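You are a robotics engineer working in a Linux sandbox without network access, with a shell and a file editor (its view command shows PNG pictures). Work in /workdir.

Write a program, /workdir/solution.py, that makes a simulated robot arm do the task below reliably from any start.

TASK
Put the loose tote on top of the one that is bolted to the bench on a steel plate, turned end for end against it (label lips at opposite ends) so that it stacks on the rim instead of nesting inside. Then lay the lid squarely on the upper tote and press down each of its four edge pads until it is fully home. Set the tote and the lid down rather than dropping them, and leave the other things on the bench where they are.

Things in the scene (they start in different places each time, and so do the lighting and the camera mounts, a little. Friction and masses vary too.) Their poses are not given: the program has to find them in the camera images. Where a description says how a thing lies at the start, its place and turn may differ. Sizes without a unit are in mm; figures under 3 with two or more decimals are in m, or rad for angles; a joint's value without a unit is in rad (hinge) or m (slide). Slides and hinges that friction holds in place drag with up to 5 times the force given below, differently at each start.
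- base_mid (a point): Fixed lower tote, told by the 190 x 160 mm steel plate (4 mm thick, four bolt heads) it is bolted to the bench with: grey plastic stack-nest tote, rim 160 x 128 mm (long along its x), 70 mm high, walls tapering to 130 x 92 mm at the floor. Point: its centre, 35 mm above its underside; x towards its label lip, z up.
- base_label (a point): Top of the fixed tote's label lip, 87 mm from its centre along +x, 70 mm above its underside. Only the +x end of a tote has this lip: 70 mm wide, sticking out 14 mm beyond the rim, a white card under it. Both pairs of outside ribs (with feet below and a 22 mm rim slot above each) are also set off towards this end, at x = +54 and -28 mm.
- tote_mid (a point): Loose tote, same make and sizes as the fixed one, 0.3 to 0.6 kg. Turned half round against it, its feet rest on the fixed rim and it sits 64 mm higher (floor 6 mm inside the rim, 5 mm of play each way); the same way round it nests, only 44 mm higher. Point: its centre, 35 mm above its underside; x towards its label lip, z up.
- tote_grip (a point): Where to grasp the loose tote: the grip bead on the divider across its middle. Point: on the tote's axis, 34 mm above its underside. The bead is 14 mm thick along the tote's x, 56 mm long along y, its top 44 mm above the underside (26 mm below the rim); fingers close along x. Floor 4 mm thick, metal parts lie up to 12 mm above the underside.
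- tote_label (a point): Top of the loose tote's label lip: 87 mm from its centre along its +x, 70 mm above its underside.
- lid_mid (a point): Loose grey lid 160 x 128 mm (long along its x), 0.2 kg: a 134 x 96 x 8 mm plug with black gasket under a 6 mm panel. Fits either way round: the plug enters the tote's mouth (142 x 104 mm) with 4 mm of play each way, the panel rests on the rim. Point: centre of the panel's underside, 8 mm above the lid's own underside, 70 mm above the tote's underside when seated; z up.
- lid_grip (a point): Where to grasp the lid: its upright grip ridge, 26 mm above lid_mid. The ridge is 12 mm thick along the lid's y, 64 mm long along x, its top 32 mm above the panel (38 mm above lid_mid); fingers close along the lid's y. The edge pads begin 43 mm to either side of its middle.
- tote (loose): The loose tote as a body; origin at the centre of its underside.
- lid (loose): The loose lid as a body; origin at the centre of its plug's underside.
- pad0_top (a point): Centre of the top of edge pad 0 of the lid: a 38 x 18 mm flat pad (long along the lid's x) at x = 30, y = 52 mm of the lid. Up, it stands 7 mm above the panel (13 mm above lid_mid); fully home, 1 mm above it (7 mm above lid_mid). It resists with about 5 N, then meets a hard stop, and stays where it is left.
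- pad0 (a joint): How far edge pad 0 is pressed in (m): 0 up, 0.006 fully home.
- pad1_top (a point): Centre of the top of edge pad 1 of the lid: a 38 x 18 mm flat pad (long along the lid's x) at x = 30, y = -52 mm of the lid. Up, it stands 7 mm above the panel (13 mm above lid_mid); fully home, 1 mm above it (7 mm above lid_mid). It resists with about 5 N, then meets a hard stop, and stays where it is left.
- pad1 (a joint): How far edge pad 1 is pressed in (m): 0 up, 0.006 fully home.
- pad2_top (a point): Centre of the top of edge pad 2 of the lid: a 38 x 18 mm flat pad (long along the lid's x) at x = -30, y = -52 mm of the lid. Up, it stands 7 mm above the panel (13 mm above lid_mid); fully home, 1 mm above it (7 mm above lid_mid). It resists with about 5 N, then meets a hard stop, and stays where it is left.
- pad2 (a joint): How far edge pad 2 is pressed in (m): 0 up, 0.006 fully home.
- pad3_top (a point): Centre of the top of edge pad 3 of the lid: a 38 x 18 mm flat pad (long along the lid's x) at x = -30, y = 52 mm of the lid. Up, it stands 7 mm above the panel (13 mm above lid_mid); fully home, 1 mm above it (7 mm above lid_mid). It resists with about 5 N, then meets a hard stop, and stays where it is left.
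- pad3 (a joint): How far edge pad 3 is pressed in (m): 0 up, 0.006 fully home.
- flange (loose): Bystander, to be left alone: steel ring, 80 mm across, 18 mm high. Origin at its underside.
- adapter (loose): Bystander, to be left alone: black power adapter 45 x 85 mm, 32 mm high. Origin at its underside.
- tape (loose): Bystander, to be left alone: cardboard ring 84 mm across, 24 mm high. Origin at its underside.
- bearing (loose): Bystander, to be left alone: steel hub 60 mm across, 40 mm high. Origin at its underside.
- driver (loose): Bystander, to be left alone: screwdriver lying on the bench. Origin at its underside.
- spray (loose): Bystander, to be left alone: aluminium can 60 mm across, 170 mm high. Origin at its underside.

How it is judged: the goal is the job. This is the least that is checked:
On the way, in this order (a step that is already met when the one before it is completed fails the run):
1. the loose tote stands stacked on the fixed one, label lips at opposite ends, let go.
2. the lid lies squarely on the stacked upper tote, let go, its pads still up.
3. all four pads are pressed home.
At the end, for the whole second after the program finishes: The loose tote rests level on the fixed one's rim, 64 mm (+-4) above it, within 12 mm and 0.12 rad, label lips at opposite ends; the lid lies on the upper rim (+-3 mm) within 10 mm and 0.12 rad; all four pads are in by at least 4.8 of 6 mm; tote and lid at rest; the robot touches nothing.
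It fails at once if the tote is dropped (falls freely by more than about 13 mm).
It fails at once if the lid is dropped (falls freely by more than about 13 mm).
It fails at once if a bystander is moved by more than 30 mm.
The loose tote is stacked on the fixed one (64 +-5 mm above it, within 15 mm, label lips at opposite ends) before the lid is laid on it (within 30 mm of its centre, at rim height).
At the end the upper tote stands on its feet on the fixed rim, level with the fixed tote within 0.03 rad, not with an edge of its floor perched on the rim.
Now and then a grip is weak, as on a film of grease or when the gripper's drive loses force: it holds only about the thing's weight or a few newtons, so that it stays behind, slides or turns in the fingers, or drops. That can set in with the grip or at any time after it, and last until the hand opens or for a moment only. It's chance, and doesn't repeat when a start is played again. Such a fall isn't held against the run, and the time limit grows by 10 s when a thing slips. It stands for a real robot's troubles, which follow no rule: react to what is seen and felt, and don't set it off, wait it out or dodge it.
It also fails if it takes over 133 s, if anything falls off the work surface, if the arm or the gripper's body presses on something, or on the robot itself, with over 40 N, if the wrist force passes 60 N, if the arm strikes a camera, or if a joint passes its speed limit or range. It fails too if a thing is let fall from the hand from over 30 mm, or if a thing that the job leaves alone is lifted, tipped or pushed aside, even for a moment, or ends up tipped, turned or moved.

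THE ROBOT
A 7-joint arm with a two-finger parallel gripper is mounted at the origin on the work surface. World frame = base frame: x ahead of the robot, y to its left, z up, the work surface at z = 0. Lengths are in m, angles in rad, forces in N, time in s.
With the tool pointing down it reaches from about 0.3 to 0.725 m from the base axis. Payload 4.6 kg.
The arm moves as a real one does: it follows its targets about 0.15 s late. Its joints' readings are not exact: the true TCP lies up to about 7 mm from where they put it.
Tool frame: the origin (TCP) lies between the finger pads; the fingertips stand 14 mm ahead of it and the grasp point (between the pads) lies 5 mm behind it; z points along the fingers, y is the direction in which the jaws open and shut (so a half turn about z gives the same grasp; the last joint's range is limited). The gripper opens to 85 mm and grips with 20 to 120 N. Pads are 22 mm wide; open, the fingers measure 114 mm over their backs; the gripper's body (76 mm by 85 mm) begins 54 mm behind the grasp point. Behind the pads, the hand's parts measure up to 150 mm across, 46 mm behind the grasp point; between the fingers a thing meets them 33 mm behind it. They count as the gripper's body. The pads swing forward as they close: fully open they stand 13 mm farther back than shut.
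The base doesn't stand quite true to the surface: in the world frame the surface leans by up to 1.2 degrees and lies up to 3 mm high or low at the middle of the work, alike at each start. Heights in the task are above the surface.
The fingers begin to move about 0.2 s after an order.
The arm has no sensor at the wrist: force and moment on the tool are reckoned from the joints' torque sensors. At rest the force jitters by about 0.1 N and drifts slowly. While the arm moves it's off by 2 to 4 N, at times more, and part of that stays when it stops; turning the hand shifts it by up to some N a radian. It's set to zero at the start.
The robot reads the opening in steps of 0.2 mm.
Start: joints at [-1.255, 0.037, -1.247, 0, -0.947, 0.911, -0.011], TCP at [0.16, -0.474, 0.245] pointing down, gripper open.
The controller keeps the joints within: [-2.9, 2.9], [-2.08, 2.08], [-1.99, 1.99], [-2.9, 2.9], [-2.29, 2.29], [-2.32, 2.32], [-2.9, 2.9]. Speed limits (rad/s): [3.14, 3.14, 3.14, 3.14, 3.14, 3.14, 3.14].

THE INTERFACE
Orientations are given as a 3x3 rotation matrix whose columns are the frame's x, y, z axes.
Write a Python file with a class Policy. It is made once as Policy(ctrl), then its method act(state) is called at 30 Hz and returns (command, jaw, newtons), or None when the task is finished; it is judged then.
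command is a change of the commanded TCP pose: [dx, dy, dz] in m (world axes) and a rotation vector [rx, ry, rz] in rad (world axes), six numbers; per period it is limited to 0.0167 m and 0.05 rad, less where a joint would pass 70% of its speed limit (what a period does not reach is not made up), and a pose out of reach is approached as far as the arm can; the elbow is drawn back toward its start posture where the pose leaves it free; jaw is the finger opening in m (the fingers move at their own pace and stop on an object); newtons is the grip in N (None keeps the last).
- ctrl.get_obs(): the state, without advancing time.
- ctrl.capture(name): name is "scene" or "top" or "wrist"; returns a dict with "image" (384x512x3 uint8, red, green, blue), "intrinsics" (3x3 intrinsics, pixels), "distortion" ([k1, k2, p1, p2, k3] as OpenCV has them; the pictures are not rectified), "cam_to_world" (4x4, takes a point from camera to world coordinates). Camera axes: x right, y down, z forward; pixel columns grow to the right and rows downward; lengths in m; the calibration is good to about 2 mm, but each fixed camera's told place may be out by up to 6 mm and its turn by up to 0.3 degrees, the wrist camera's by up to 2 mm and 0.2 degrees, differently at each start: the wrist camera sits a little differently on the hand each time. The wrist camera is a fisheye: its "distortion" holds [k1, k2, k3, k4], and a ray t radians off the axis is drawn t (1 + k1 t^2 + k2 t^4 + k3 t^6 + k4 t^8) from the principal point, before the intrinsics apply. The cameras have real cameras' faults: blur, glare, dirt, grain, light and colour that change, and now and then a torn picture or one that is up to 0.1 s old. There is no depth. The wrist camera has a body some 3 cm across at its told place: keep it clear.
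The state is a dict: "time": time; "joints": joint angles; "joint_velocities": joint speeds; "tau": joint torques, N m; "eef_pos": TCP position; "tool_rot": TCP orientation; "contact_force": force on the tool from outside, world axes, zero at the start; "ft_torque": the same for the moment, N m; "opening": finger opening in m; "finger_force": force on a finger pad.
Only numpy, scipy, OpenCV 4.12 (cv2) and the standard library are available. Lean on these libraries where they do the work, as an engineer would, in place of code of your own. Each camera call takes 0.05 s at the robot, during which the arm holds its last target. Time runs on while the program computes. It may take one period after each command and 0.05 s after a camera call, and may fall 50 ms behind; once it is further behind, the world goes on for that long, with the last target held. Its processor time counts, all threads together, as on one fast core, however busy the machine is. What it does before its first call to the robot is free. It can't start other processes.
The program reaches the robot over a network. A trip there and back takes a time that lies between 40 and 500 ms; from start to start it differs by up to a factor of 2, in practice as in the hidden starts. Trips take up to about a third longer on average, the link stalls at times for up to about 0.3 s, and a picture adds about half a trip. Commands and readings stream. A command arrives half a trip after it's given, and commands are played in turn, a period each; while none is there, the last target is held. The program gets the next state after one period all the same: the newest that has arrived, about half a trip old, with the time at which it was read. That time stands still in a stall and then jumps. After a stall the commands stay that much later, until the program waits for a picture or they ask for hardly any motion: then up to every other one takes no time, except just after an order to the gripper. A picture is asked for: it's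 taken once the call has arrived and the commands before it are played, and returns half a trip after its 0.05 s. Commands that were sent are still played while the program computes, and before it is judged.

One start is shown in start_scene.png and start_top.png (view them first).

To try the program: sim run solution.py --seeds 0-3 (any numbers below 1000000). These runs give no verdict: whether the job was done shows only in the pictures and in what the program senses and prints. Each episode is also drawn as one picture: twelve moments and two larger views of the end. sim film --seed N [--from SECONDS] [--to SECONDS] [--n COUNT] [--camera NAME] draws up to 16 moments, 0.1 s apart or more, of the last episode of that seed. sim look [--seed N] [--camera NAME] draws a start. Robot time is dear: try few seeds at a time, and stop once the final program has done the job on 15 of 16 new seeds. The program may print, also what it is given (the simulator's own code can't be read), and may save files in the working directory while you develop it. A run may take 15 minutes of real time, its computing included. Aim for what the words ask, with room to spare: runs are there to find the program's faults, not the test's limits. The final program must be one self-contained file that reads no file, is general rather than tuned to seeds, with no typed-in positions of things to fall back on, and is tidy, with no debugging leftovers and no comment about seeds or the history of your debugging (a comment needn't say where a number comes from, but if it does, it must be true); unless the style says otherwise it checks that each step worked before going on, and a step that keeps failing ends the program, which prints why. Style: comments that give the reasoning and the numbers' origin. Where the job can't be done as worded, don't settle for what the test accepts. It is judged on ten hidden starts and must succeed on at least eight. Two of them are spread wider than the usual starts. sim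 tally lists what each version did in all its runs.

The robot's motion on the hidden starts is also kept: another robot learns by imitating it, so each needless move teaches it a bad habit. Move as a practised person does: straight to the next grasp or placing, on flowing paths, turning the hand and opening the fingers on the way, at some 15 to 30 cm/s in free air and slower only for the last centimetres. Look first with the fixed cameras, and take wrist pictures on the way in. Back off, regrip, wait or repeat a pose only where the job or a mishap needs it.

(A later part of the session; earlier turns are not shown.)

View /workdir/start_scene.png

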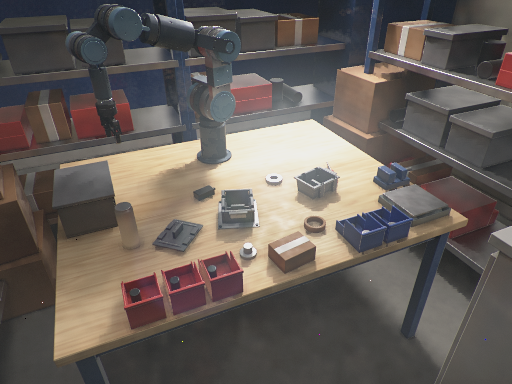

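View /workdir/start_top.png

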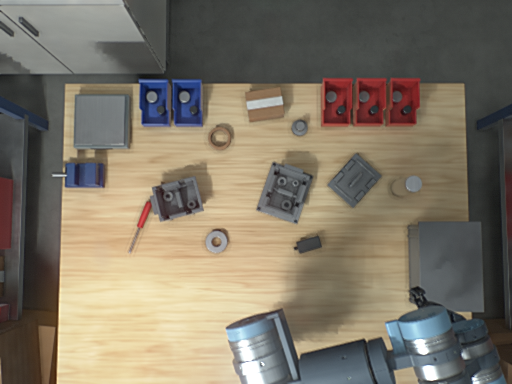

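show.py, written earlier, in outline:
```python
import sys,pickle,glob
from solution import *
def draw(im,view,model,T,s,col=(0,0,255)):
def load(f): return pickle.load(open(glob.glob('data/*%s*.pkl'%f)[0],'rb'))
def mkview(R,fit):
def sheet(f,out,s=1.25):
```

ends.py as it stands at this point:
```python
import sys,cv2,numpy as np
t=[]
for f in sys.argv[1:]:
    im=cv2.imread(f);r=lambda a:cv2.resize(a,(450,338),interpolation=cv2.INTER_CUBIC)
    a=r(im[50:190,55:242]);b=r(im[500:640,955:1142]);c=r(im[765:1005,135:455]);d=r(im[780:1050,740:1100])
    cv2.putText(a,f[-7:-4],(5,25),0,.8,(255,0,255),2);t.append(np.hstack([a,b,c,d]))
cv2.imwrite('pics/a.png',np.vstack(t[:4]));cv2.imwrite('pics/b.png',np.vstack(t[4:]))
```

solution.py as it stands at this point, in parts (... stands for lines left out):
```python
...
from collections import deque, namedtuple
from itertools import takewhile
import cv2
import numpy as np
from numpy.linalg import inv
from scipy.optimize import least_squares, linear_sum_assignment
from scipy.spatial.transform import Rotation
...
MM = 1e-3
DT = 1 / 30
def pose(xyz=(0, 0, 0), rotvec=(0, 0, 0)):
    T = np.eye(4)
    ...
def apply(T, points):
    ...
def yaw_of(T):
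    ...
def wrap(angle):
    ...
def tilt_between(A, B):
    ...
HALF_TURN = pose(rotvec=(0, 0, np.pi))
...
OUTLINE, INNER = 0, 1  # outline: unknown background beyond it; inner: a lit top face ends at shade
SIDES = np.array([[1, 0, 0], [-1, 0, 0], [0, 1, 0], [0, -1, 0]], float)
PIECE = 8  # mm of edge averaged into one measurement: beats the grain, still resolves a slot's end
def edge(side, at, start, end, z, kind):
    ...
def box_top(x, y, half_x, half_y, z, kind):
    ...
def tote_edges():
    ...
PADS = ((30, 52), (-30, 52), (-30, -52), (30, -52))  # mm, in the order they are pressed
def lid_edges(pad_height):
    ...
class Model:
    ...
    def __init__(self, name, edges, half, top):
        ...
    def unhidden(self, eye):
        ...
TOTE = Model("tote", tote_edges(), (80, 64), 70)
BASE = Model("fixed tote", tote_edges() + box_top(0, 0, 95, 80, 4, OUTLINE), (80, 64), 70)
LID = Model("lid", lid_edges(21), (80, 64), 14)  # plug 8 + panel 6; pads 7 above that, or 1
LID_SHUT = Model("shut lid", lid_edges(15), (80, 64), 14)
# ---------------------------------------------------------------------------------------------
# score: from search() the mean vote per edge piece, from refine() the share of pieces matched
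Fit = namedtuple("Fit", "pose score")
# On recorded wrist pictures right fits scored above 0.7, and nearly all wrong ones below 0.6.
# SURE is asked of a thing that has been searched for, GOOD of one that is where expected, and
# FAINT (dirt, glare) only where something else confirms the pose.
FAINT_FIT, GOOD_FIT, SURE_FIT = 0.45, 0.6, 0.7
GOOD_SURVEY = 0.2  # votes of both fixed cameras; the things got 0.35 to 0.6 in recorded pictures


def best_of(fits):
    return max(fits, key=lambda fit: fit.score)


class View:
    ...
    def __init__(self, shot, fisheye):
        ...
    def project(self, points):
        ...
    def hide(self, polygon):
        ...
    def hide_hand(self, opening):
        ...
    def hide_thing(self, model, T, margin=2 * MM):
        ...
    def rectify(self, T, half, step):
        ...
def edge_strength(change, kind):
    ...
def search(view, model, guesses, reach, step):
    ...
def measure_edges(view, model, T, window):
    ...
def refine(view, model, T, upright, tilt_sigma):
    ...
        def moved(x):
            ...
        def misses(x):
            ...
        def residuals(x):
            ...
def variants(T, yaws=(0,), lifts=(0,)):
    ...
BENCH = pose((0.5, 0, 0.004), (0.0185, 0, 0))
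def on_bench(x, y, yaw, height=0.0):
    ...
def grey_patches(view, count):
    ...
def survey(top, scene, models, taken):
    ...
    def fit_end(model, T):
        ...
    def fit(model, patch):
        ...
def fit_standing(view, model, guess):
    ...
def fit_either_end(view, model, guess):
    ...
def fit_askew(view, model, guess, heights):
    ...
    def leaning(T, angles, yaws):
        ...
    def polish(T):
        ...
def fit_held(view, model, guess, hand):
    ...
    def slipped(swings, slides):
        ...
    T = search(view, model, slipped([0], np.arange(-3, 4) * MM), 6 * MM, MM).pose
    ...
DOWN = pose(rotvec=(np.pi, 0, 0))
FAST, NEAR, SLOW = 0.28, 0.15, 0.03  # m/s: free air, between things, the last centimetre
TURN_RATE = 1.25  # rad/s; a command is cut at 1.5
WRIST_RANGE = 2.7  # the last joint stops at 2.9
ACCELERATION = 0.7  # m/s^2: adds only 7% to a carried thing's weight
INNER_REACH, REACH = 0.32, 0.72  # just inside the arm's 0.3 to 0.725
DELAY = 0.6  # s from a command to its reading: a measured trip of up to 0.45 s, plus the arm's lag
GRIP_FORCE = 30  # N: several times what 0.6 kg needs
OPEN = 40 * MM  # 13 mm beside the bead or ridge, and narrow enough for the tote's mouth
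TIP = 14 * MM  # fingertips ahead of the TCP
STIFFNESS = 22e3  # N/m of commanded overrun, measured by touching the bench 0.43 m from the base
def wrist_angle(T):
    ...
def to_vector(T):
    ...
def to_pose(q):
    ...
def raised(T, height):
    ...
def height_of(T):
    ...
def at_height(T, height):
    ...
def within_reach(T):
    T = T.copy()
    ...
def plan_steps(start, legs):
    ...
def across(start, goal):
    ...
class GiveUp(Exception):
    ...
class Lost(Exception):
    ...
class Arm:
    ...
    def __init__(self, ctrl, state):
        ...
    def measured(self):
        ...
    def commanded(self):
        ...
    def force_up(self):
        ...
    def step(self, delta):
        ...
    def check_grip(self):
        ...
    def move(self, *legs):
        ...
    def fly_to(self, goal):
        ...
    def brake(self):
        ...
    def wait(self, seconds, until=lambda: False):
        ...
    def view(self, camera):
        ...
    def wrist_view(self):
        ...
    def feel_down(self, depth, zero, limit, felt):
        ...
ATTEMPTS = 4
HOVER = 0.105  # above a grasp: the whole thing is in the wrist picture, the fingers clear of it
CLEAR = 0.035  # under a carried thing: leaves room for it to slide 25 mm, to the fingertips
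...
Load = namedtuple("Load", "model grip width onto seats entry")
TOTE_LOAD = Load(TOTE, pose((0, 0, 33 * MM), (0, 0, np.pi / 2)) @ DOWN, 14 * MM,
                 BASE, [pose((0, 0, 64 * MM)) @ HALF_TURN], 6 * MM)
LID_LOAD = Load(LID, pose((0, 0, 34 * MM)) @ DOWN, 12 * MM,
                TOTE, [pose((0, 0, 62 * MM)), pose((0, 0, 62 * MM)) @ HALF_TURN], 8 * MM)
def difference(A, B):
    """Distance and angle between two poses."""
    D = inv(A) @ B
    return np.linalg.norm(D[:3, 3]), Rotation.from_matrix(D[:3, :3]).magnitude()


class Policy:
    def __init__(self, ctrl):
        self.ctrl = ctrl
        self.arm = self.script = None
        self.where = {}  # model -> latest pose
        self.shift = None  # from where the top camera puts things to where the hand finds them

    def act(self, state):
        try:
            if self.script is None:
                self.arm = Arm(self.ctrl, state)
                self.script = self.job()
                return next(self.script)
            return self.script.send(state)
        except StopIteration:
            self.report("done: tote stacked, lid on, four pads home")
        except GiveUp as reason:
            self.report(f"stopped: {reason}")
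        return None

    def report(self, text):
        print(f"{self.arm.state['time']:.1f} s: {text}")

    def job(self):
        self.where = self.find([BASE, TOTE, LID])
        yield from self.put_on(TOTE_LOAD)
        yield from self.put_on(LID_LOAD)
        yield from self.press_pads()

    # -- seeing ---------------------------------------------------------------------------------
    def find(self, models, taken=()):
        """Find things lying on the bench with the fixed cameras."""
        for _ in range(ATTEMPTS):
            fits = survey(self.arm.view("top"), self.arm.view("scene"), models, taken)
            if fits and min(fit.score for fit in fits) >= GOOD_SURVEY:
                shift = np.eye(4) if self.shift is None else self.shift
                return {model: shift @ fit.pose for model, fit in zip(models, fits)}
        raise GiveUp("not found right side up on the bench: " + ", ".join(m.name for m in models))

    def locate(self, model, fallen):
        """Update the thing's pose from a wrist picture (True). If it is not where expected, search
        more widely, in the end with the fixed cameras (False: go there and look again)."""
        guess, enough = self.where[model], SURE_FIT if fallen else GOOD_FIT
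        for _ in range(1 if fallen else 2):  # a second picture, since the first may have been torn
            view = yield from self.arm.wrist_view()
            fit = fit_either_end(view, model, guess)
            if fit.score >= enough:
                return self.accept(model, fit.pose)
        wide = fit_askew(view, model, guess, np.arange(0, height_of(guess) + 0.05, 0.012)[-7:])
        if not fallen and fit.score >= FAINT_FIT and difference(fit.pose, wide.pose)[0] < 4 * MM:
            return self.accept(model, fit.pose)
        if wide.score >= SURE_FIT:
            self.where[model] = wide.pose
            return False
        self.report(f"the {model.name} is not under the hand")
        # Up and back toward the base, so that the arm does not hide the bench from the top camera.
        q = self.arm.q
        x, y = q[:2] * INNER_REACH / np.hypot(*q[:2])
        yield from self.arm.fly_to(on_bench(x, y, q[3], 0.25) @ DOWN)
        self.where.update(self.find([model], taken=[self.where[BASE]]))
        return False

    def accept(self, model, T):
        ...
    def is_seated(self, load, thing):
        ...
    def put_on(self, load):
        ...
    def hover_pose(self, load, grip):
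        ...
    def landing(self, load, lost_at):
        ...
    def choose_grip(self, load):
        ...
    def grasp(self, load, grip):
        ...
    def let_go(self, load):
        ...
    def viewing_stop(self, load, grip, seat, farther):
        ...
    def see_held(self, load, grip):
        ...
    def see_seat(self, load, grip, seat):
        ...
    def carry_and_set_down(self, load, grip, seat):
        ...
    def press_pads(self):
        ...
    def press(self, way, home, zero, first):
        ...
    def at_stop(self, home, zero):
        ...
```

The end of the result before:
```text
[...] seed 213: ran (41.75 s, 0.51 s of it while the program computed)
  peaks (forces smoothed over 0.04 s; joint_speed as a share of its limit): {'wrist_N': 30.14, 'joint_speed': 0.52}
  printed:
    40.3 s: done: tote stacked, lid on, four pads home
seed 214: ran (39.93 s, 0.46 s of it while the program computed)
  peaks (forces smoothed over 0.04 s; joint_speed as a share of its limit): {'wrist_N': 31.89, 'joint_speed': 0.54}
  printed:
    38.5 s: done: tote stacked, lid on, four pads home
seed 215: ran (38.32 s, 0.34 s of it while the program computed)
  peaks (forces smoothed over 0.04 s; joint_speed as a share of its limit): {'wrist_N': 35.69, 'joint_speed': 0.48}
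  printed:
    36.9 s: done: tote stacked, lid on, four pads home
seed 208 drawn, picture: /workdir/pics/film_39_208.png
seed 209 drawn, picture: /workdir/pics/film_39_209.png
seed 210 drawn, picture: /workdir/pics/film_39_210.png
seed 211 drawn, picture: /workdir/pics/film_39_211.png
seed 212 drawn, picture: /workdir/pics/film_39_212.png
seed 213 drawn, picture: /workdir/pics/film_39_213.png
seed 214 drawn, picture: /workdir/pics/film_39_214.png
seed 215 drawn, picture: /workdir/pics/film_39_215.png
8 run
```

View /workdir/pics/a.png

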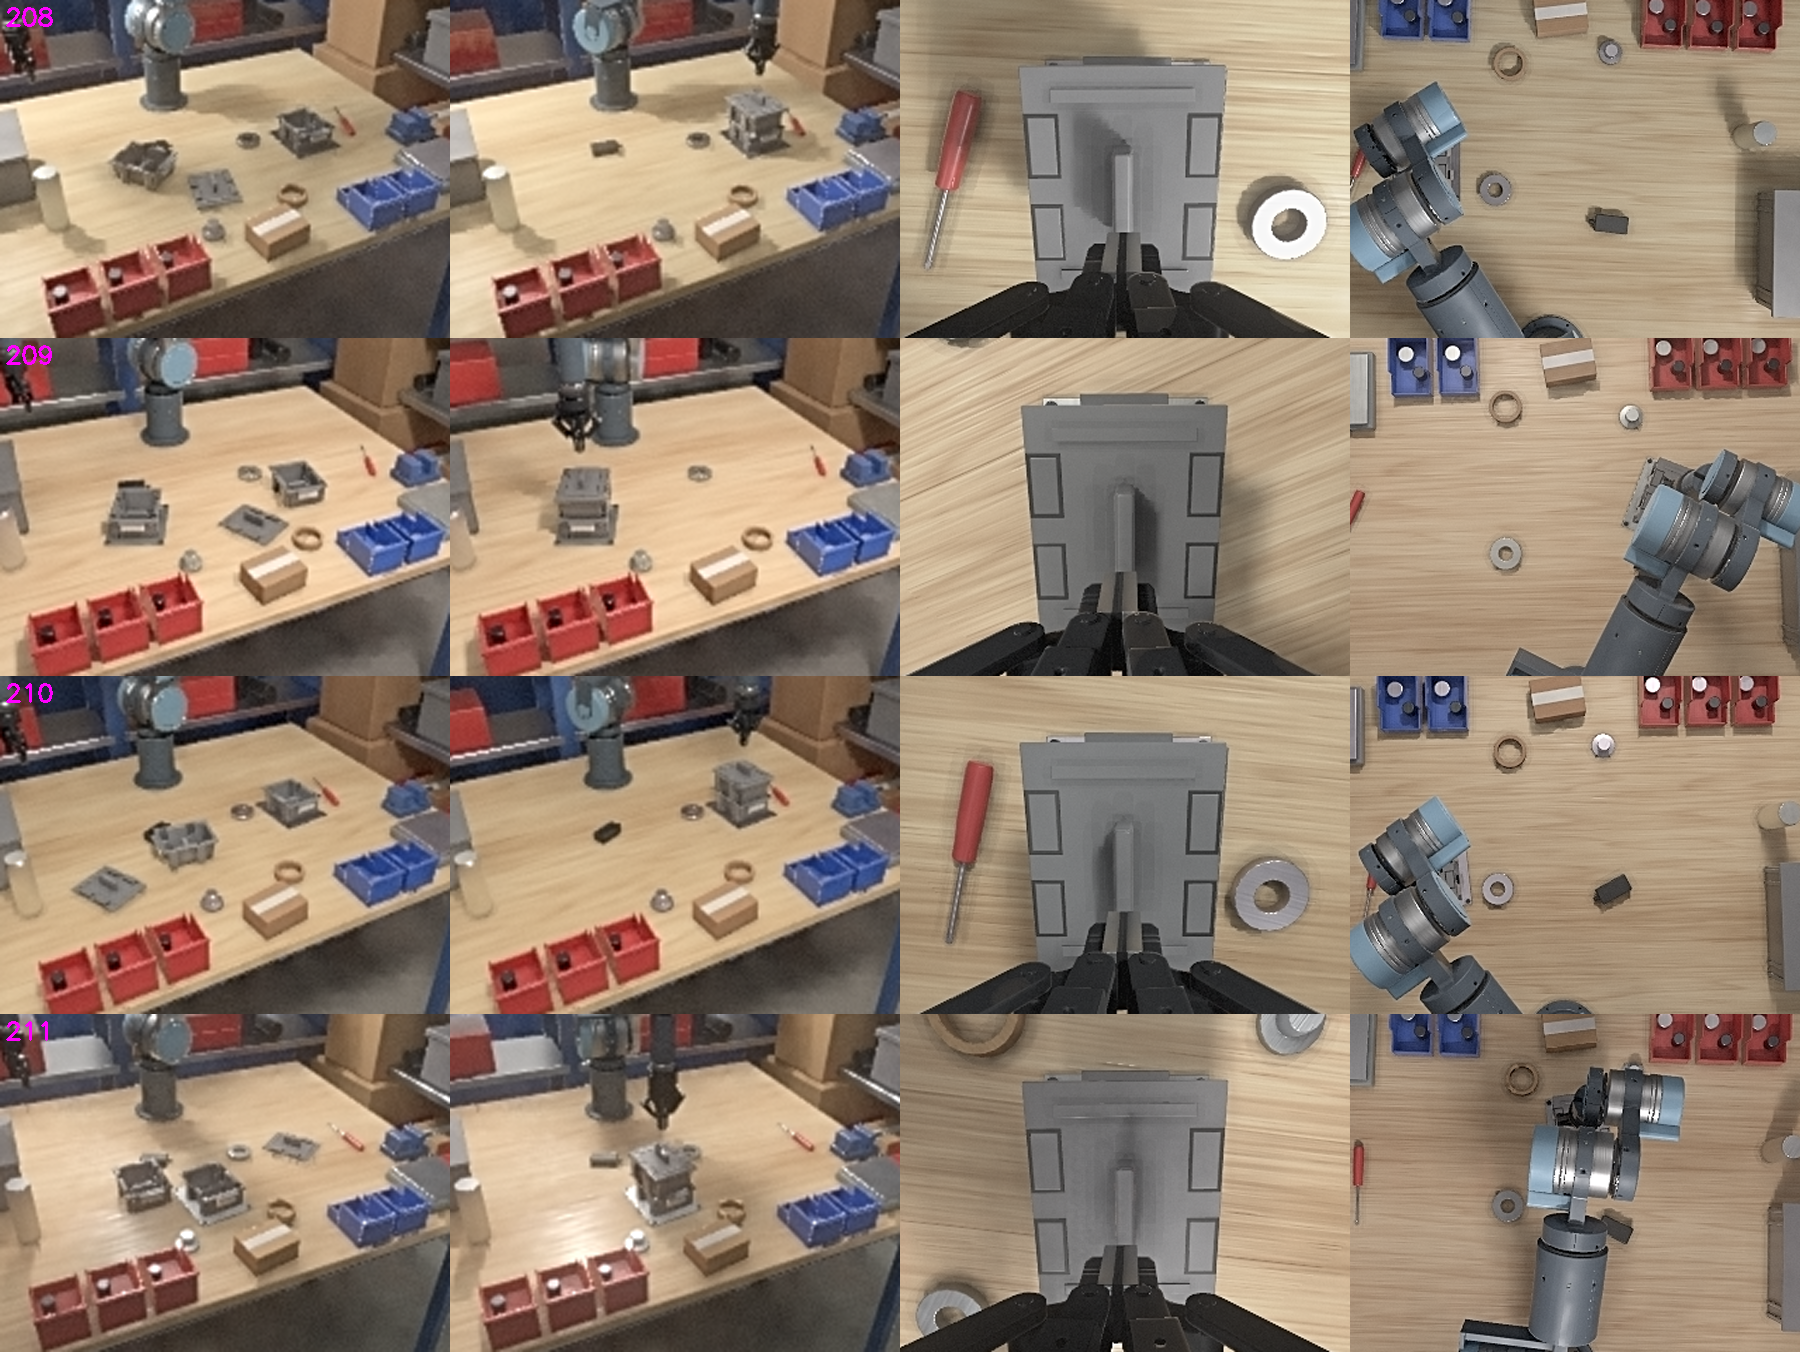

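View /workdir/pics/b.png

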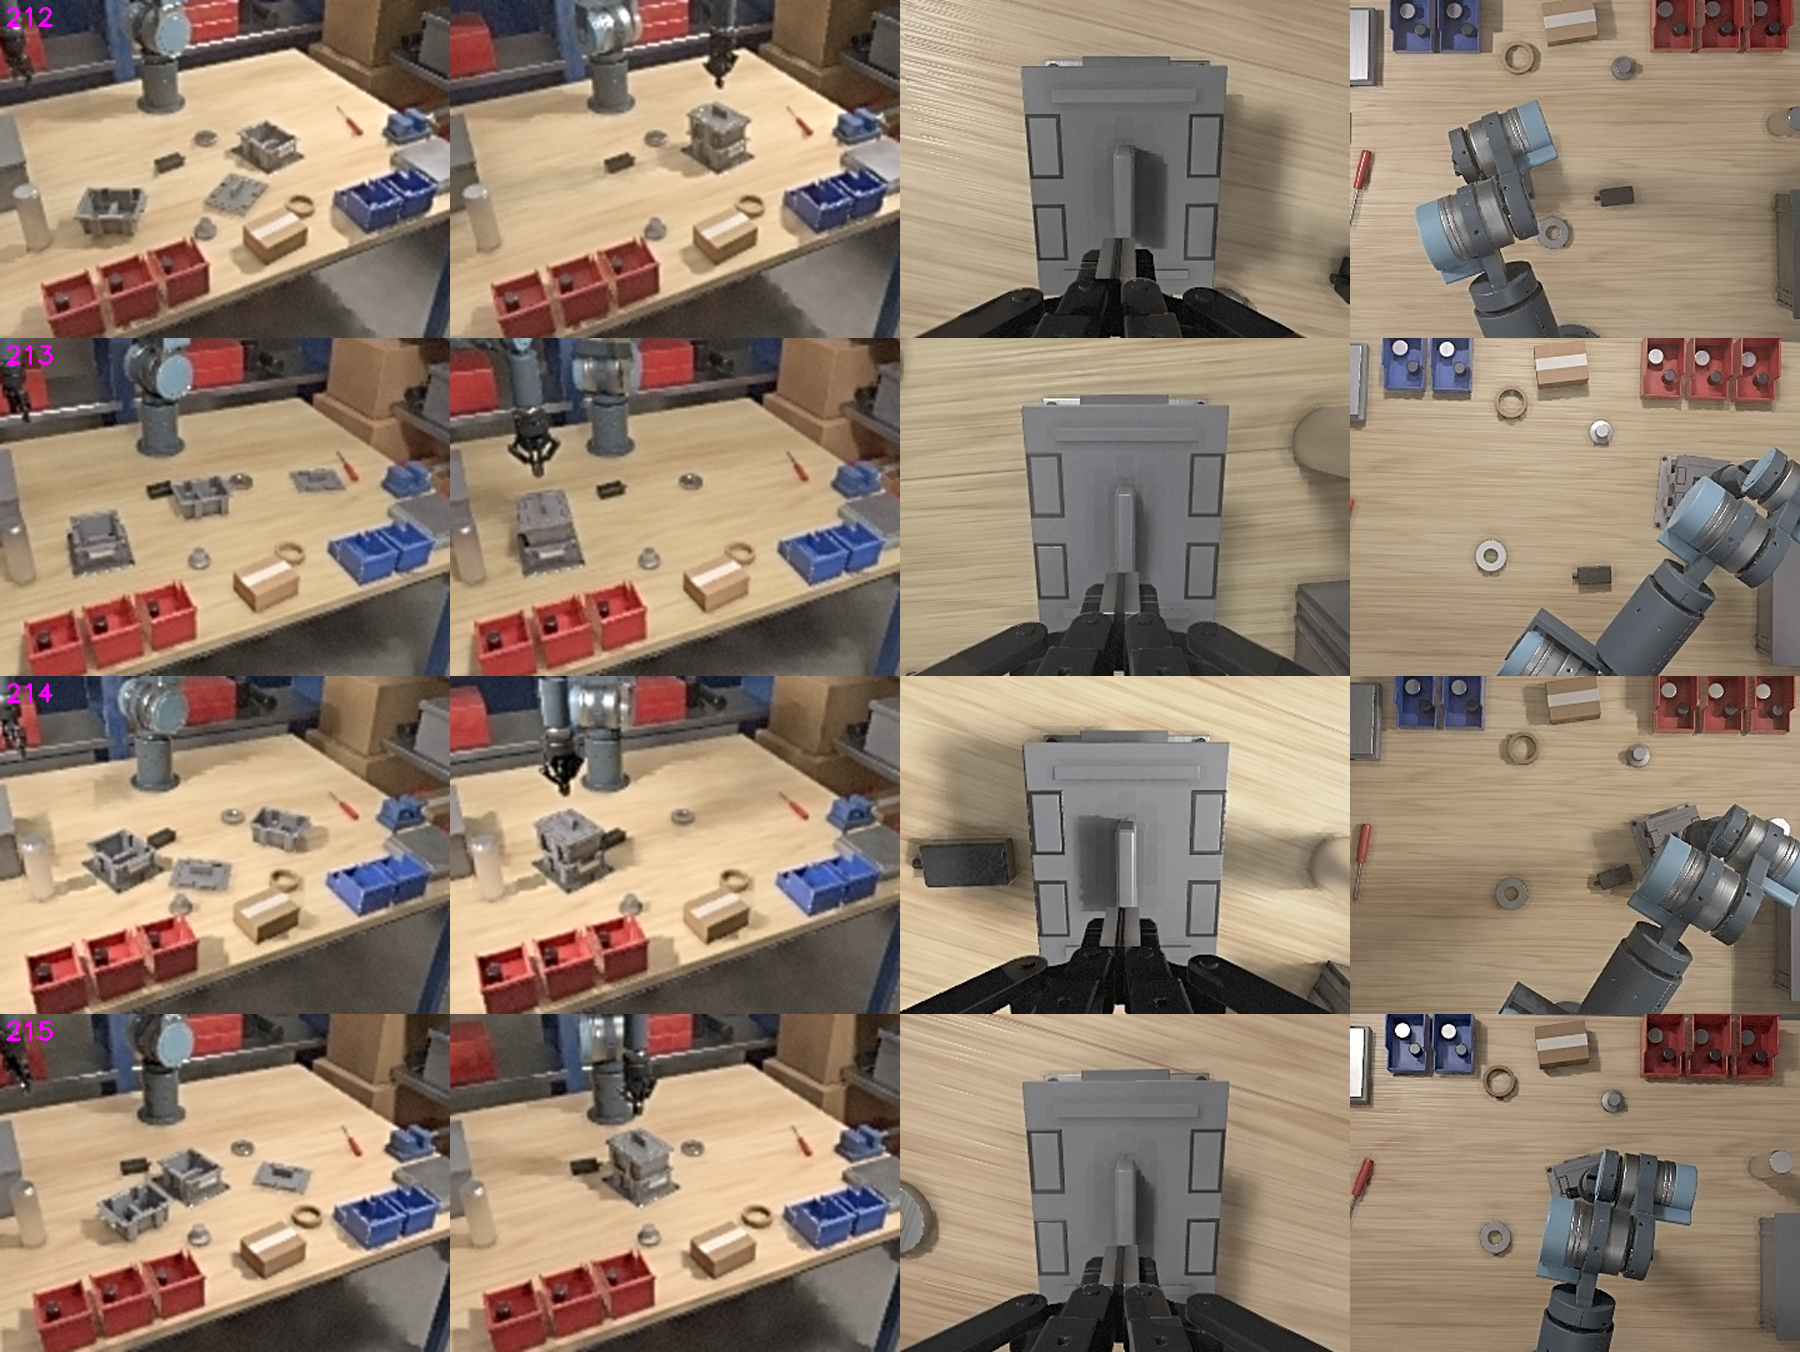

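```bash
cd /workdir; python3 - <<'E'
from show import *
import types
R=load('18081');C=R['caps']
pairs=[(C[i][1],C[i+1][1]) for i in range(len(C)-1) if C[i][0]=='top']
base=survey(View(pairs[0][0],False),View(pairs[0][1],False),[BASE,TOTE,LID],())[0].pose
for (t,s),m in zip(pairs[1:],(TOTE,LID,LID)):
    r=survey(View(t,False),View(s,False),[m],[base]);print(m.name,r and (r[0].pose[:3,3],round(r[0].score,2)))
E
grep -nE "seed|pickle|open\(|TODO|debug" solution.py; wc -l solution.py; sim tally; mkdir -p dev; mv t[0-9].py v*.py grab.py survey.py drop*.py dev.py devtail.py show.py ends.py looks data dev/; rm -rf __pycache__; ls
```

```text
tote (array([ 0.507, -0.073,  0.003]), 0.58)
lid (array([ 0.431, -0.017,  0.004]), 0.17)
lid (array([ 0.347, -0.635, -0.008]), 0.23)
953 solution.py
version 1, grab.py: 8 runs, on seeds 0-7; peak wrist force 0 N, highest fall 0 mm, largest shift of a thing to be left alone 0 mm
version 2, survey.py: 2 runs, on seeds 0-1; peak wrist force 38 N, highest fall 0 mm, largest shift of a thing to be left alone 0 mm
version 3, dev.py: 2 runs, on seeds 0-1; peak wrist force 39 N, highest fall 0 mm, largest shift of a thing to be left alone 0 mm
version 4, dev.py: 6 runs, on seeds 2-7; peak wrist force 37 N, highest fall 0 mm, largest shift of a thing to be left alone 0 mm
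version 5, drop1.py: 1 runs, on seeds 106; peak wrist force 40 N, highest fall 25 mm, largest shift of a thing to be left alone 0 mm
version 6, drop2.py: 1 runs, on seeds 109; peak wrist force 14 N, highest fall 40 mm, largest shift of a thing to be left alone 0 mm
version 7, dev.py: 3 runs, on seeds 101,116,122; peak wrist force 32 N, highest fall 0 mm, largest shift of a thing to be left alone 0 mm
version 8, solution.py as it stands: 16 runs, on seeds 200-215; peak wrist force 38 N, highest fall 0 mm, largest shift of a thing to be left alone 0 mm
dev
pics
solution.py
start_scene.png
start_top.png
```

```bash
cd /workdir; cp solution.py dev/v8.py; python3 - <<'E'
def rep(s,a,b):
    assert s.count(a)==1,(a,s.count(a)); return s.replace(a,b)
s=open('solution.py').read()
s=rep(s,"GOOD_SURVEY = 0.2  # votes of both fixed cameras; the things got 0.35 to 0.6 in recorded pictures\n",
"""# Votes of both fixed cameras: in recorded pictures the things got 0.35 to 0.6, a grey box 0.23.
# At the start all three are there to outvote the box; a fallen one may not be, so it must be SURE.
GOOD_SURVEY, SURE_SURVEY = 0.2, 0.3
""")
s=rep(s,"def find(self, models, taken=()):","def find(self, models, enough, taken=()):")
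s=rep(s,"for fit in fits) >= GOOD_SURVEY:","for fit in fits) >= enough:")
s=rep(s,"self.find([BASE, TOTE, LID])","self.find([BASE, TOTE, LID], GOOD_SURVEY)")
s=rep(s,"self.find([model], taken=","self.find([model], SURE_SURVEY, taken=")
open('solution.py','w').write(s)
E
diff dev/v8.py solution.py; awk 'length>100' solution.py; sim run solution.py --seeds 216-219;  python3 dev/ends.py $(ls pics/film_*_21[6-9].png pics/film_*_21[6-9].png)
```

View /workdir/pics/a.png

View /workdir/pics/b.png

```bash
cd /workdir; sim tally | tail -2
```

```text
136c136,138
< GOOD_SURVEY = 0.2  # votes of both fixed cameras; the things got 0.35 to 0.6 in recorded pictures
---
> # Votes of both fixed cameras: in recorded pictures the things got 0.35 to 0.6, a grey box 0.23.
> # At the start all three are there to outvote the box; a fallen one may not be, so it must be SURE.
> GOOD_SURVEY, SURE_SURVEY = 0.2, 0.3
685c687
<         self.where = self.find([BASE, TOTE, LID])
---
>         self.where = self.find([BASE, TOTE, LID], GOOD_SURVEY)
691c693
<     def find(self, models, taken=()):
---
>     def find(self, models, enough, taken=()):
695c697
<             if fits and min(fit.score for fit in fits) >= GOOD_SURVEY:
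---
>             if fits and min(fit.score for fit in fits) >= enough:
720c722
<         self.where.update(self.find([model], taken=[self.where[BASE]]))
---
>         self.where.update(self.find([model], SURE_SURVEY, taken=[self.where[BASE]]))
seed 216: ran (41.61 s, 0.49 s of it while the program computed)
  peaks (forces smoothed over 0.04 s; joint_speed as a share of its limit): {'wrist_N': 29.59, 'joint_speed': 0.52}
  printed:
    40.2 s: done: tote stacked, lid on, four pads home
seed 217: ran (42.93 s, 0.47 s of it while the program computed)
  peaks (forces smoothed over 0.04 s; joint_speed as a share of its limit): {'wrist_N': 34.32, 'joint_speed': 0.45}
  printed:
    41.4 s: done: tote stacked, lid on, four pads home
seed 218: ran (38.08 s, 0.51 s of it while the program computed)
  peaks (forces smoothed over 0.04 s; joint_speed as a share of its limit): {'wrist_N': 34.2, 'joint_speed': 0.38}
  printed:
    36.6 s: done: tote stacked, lid on, four pads home
seed 219: ran (44.98 s, 0.54 s of it while the program computed)
  peaks (forces smoothed over 0.04 s; joint_speed as a share of its limit): {'wrist_N': 59.32, 'joint_speed': 0.41}
  printed:
    23.4 s: the lid has met the rim too early
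    25.0 s: the lid has moved in the fingers
    43.5 s: done: tote stacked, lid on, four pads home
seed 216 drawn, picture: /workdir/pics/film_43_216.png
seed 217 drawn, picture: /workdir/pics/film_43_217.png
seed 218 drawn, picture: /workdir/pics/film_43_218.png
seed 219 drawn, picture: /workdir/pics/film_43_219.png
4 run
```

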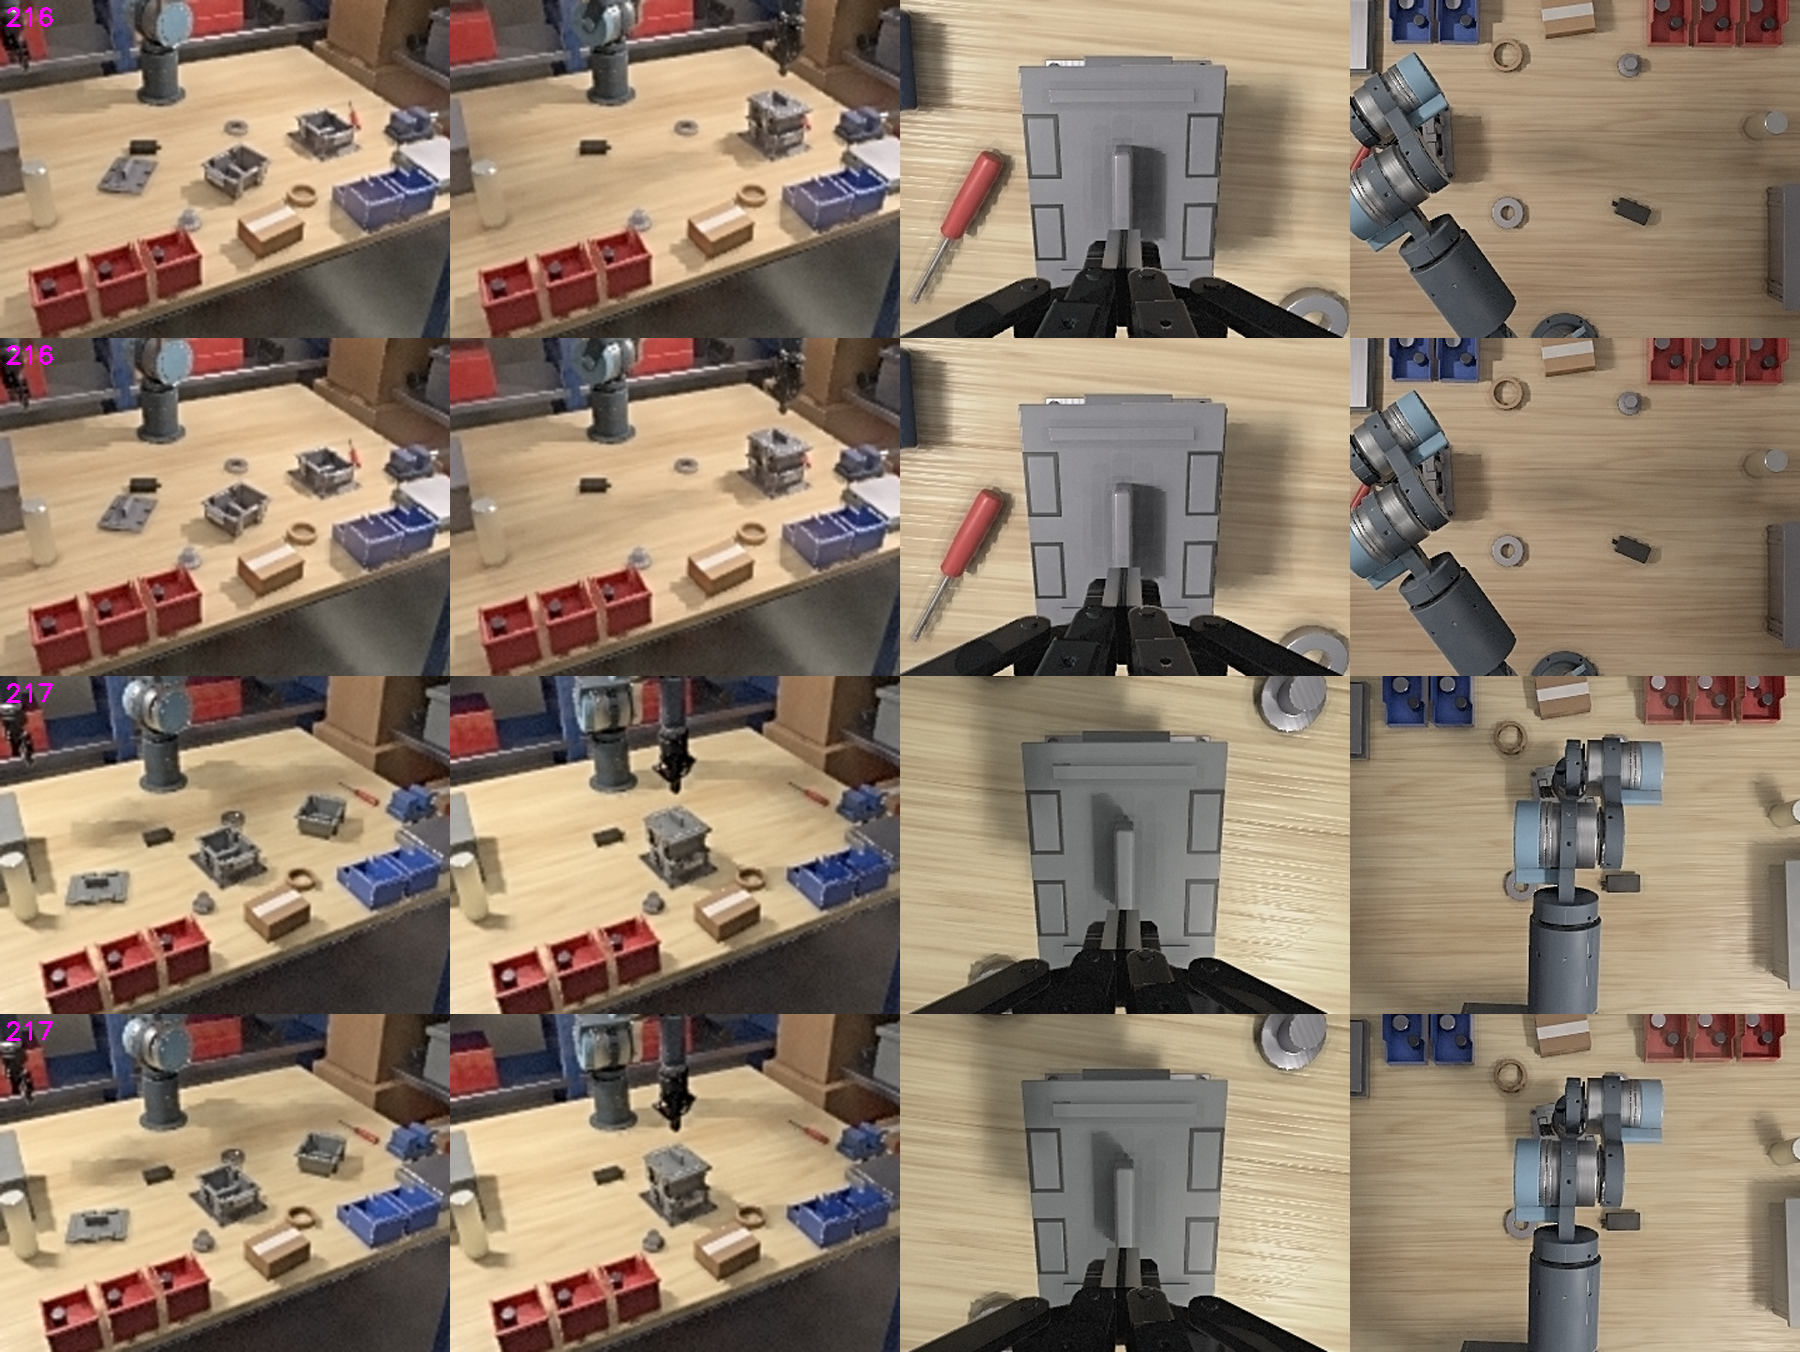

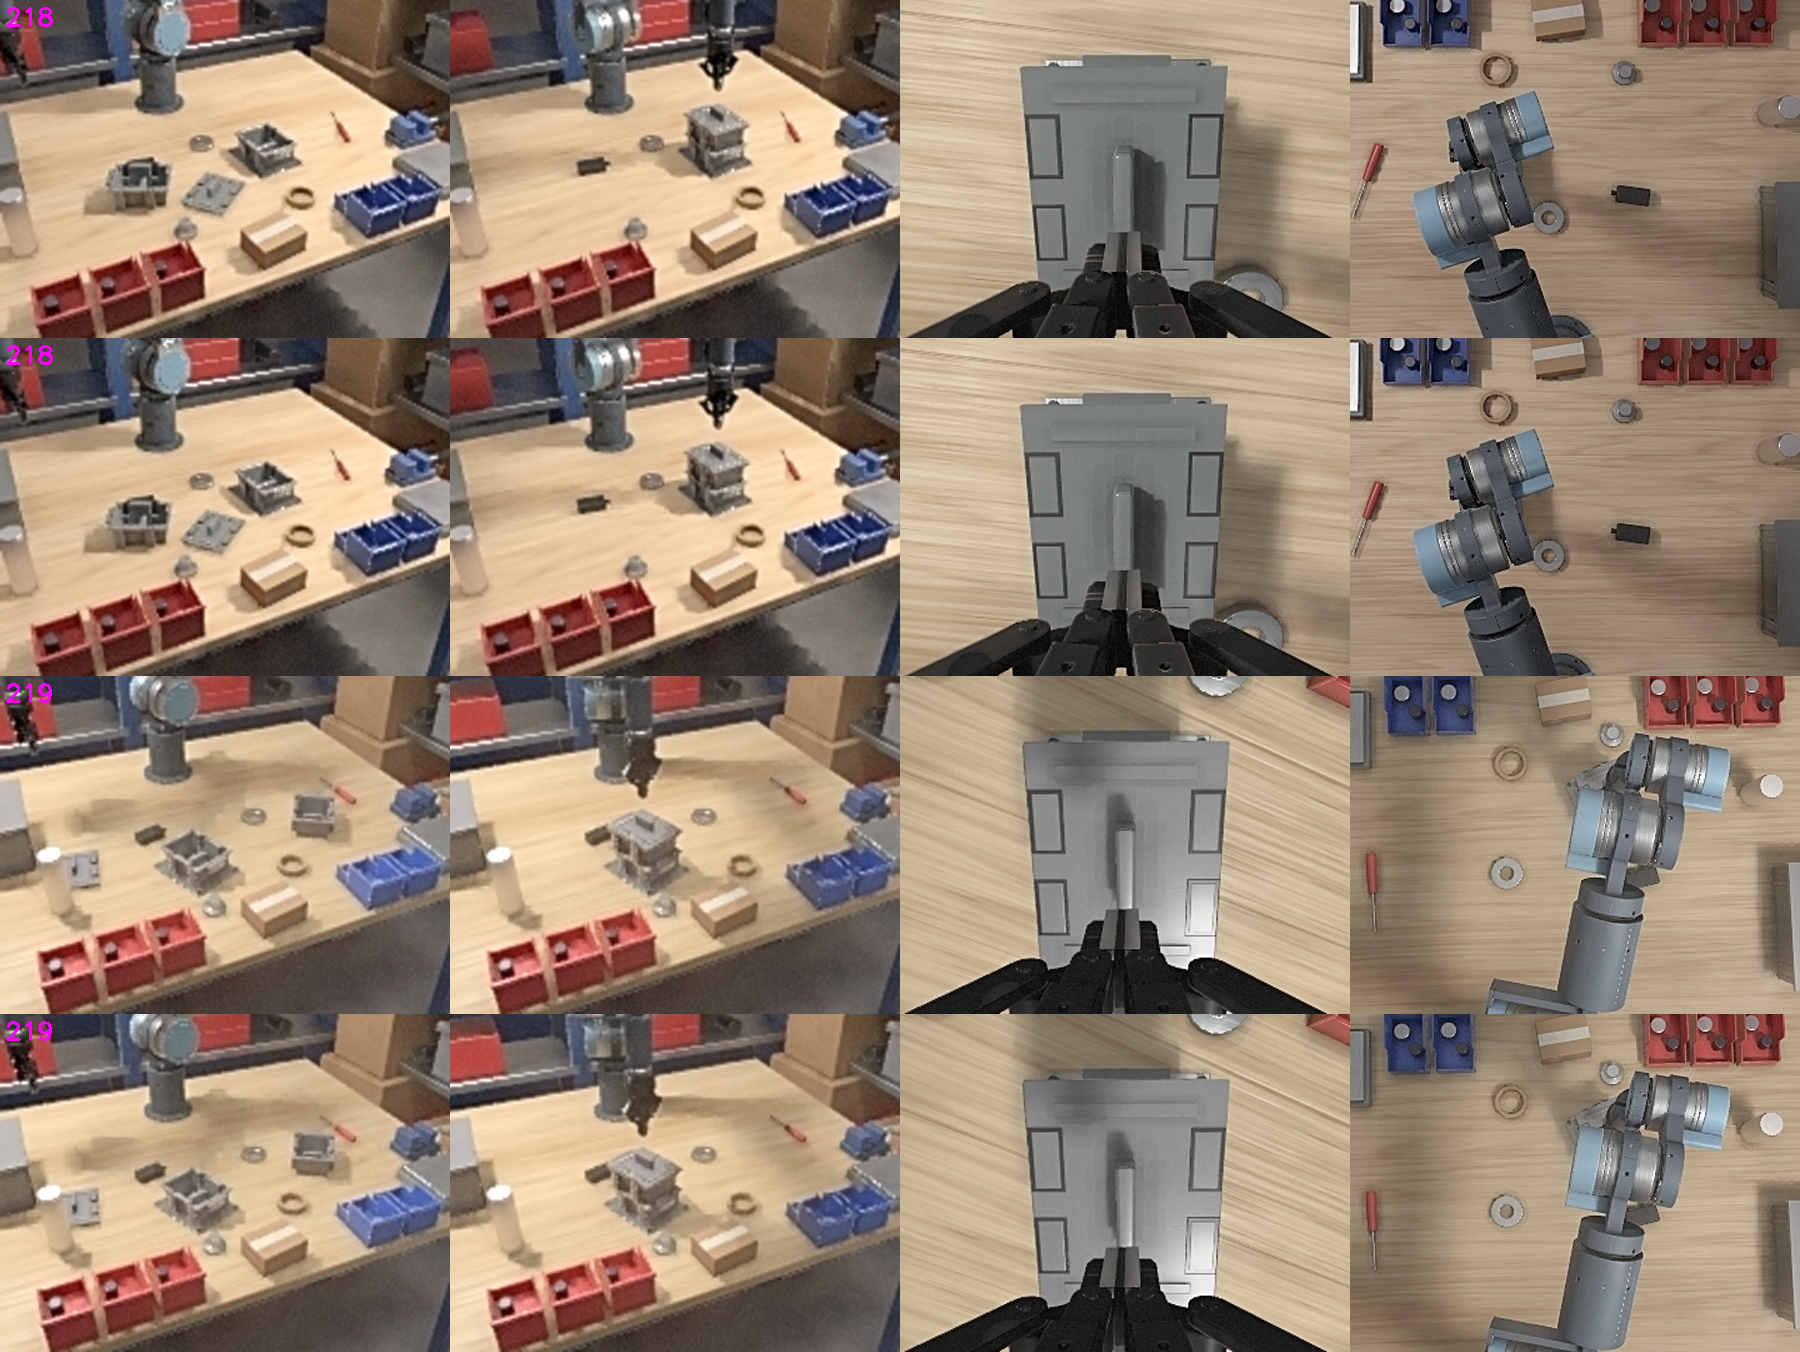

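```text
version 8, solution.py: 16 runs, on seeds 200-215; peak wrist force 38 N, highest fall 0 mm, largest shift of a thing to be left alone 0 mm
version 9, solution.py as it stands: 4 runs, on seeds 216-219; peak wrist force 59 N, highest fall 0 mm, largest shift of a thing to be left alone 0 mm
```

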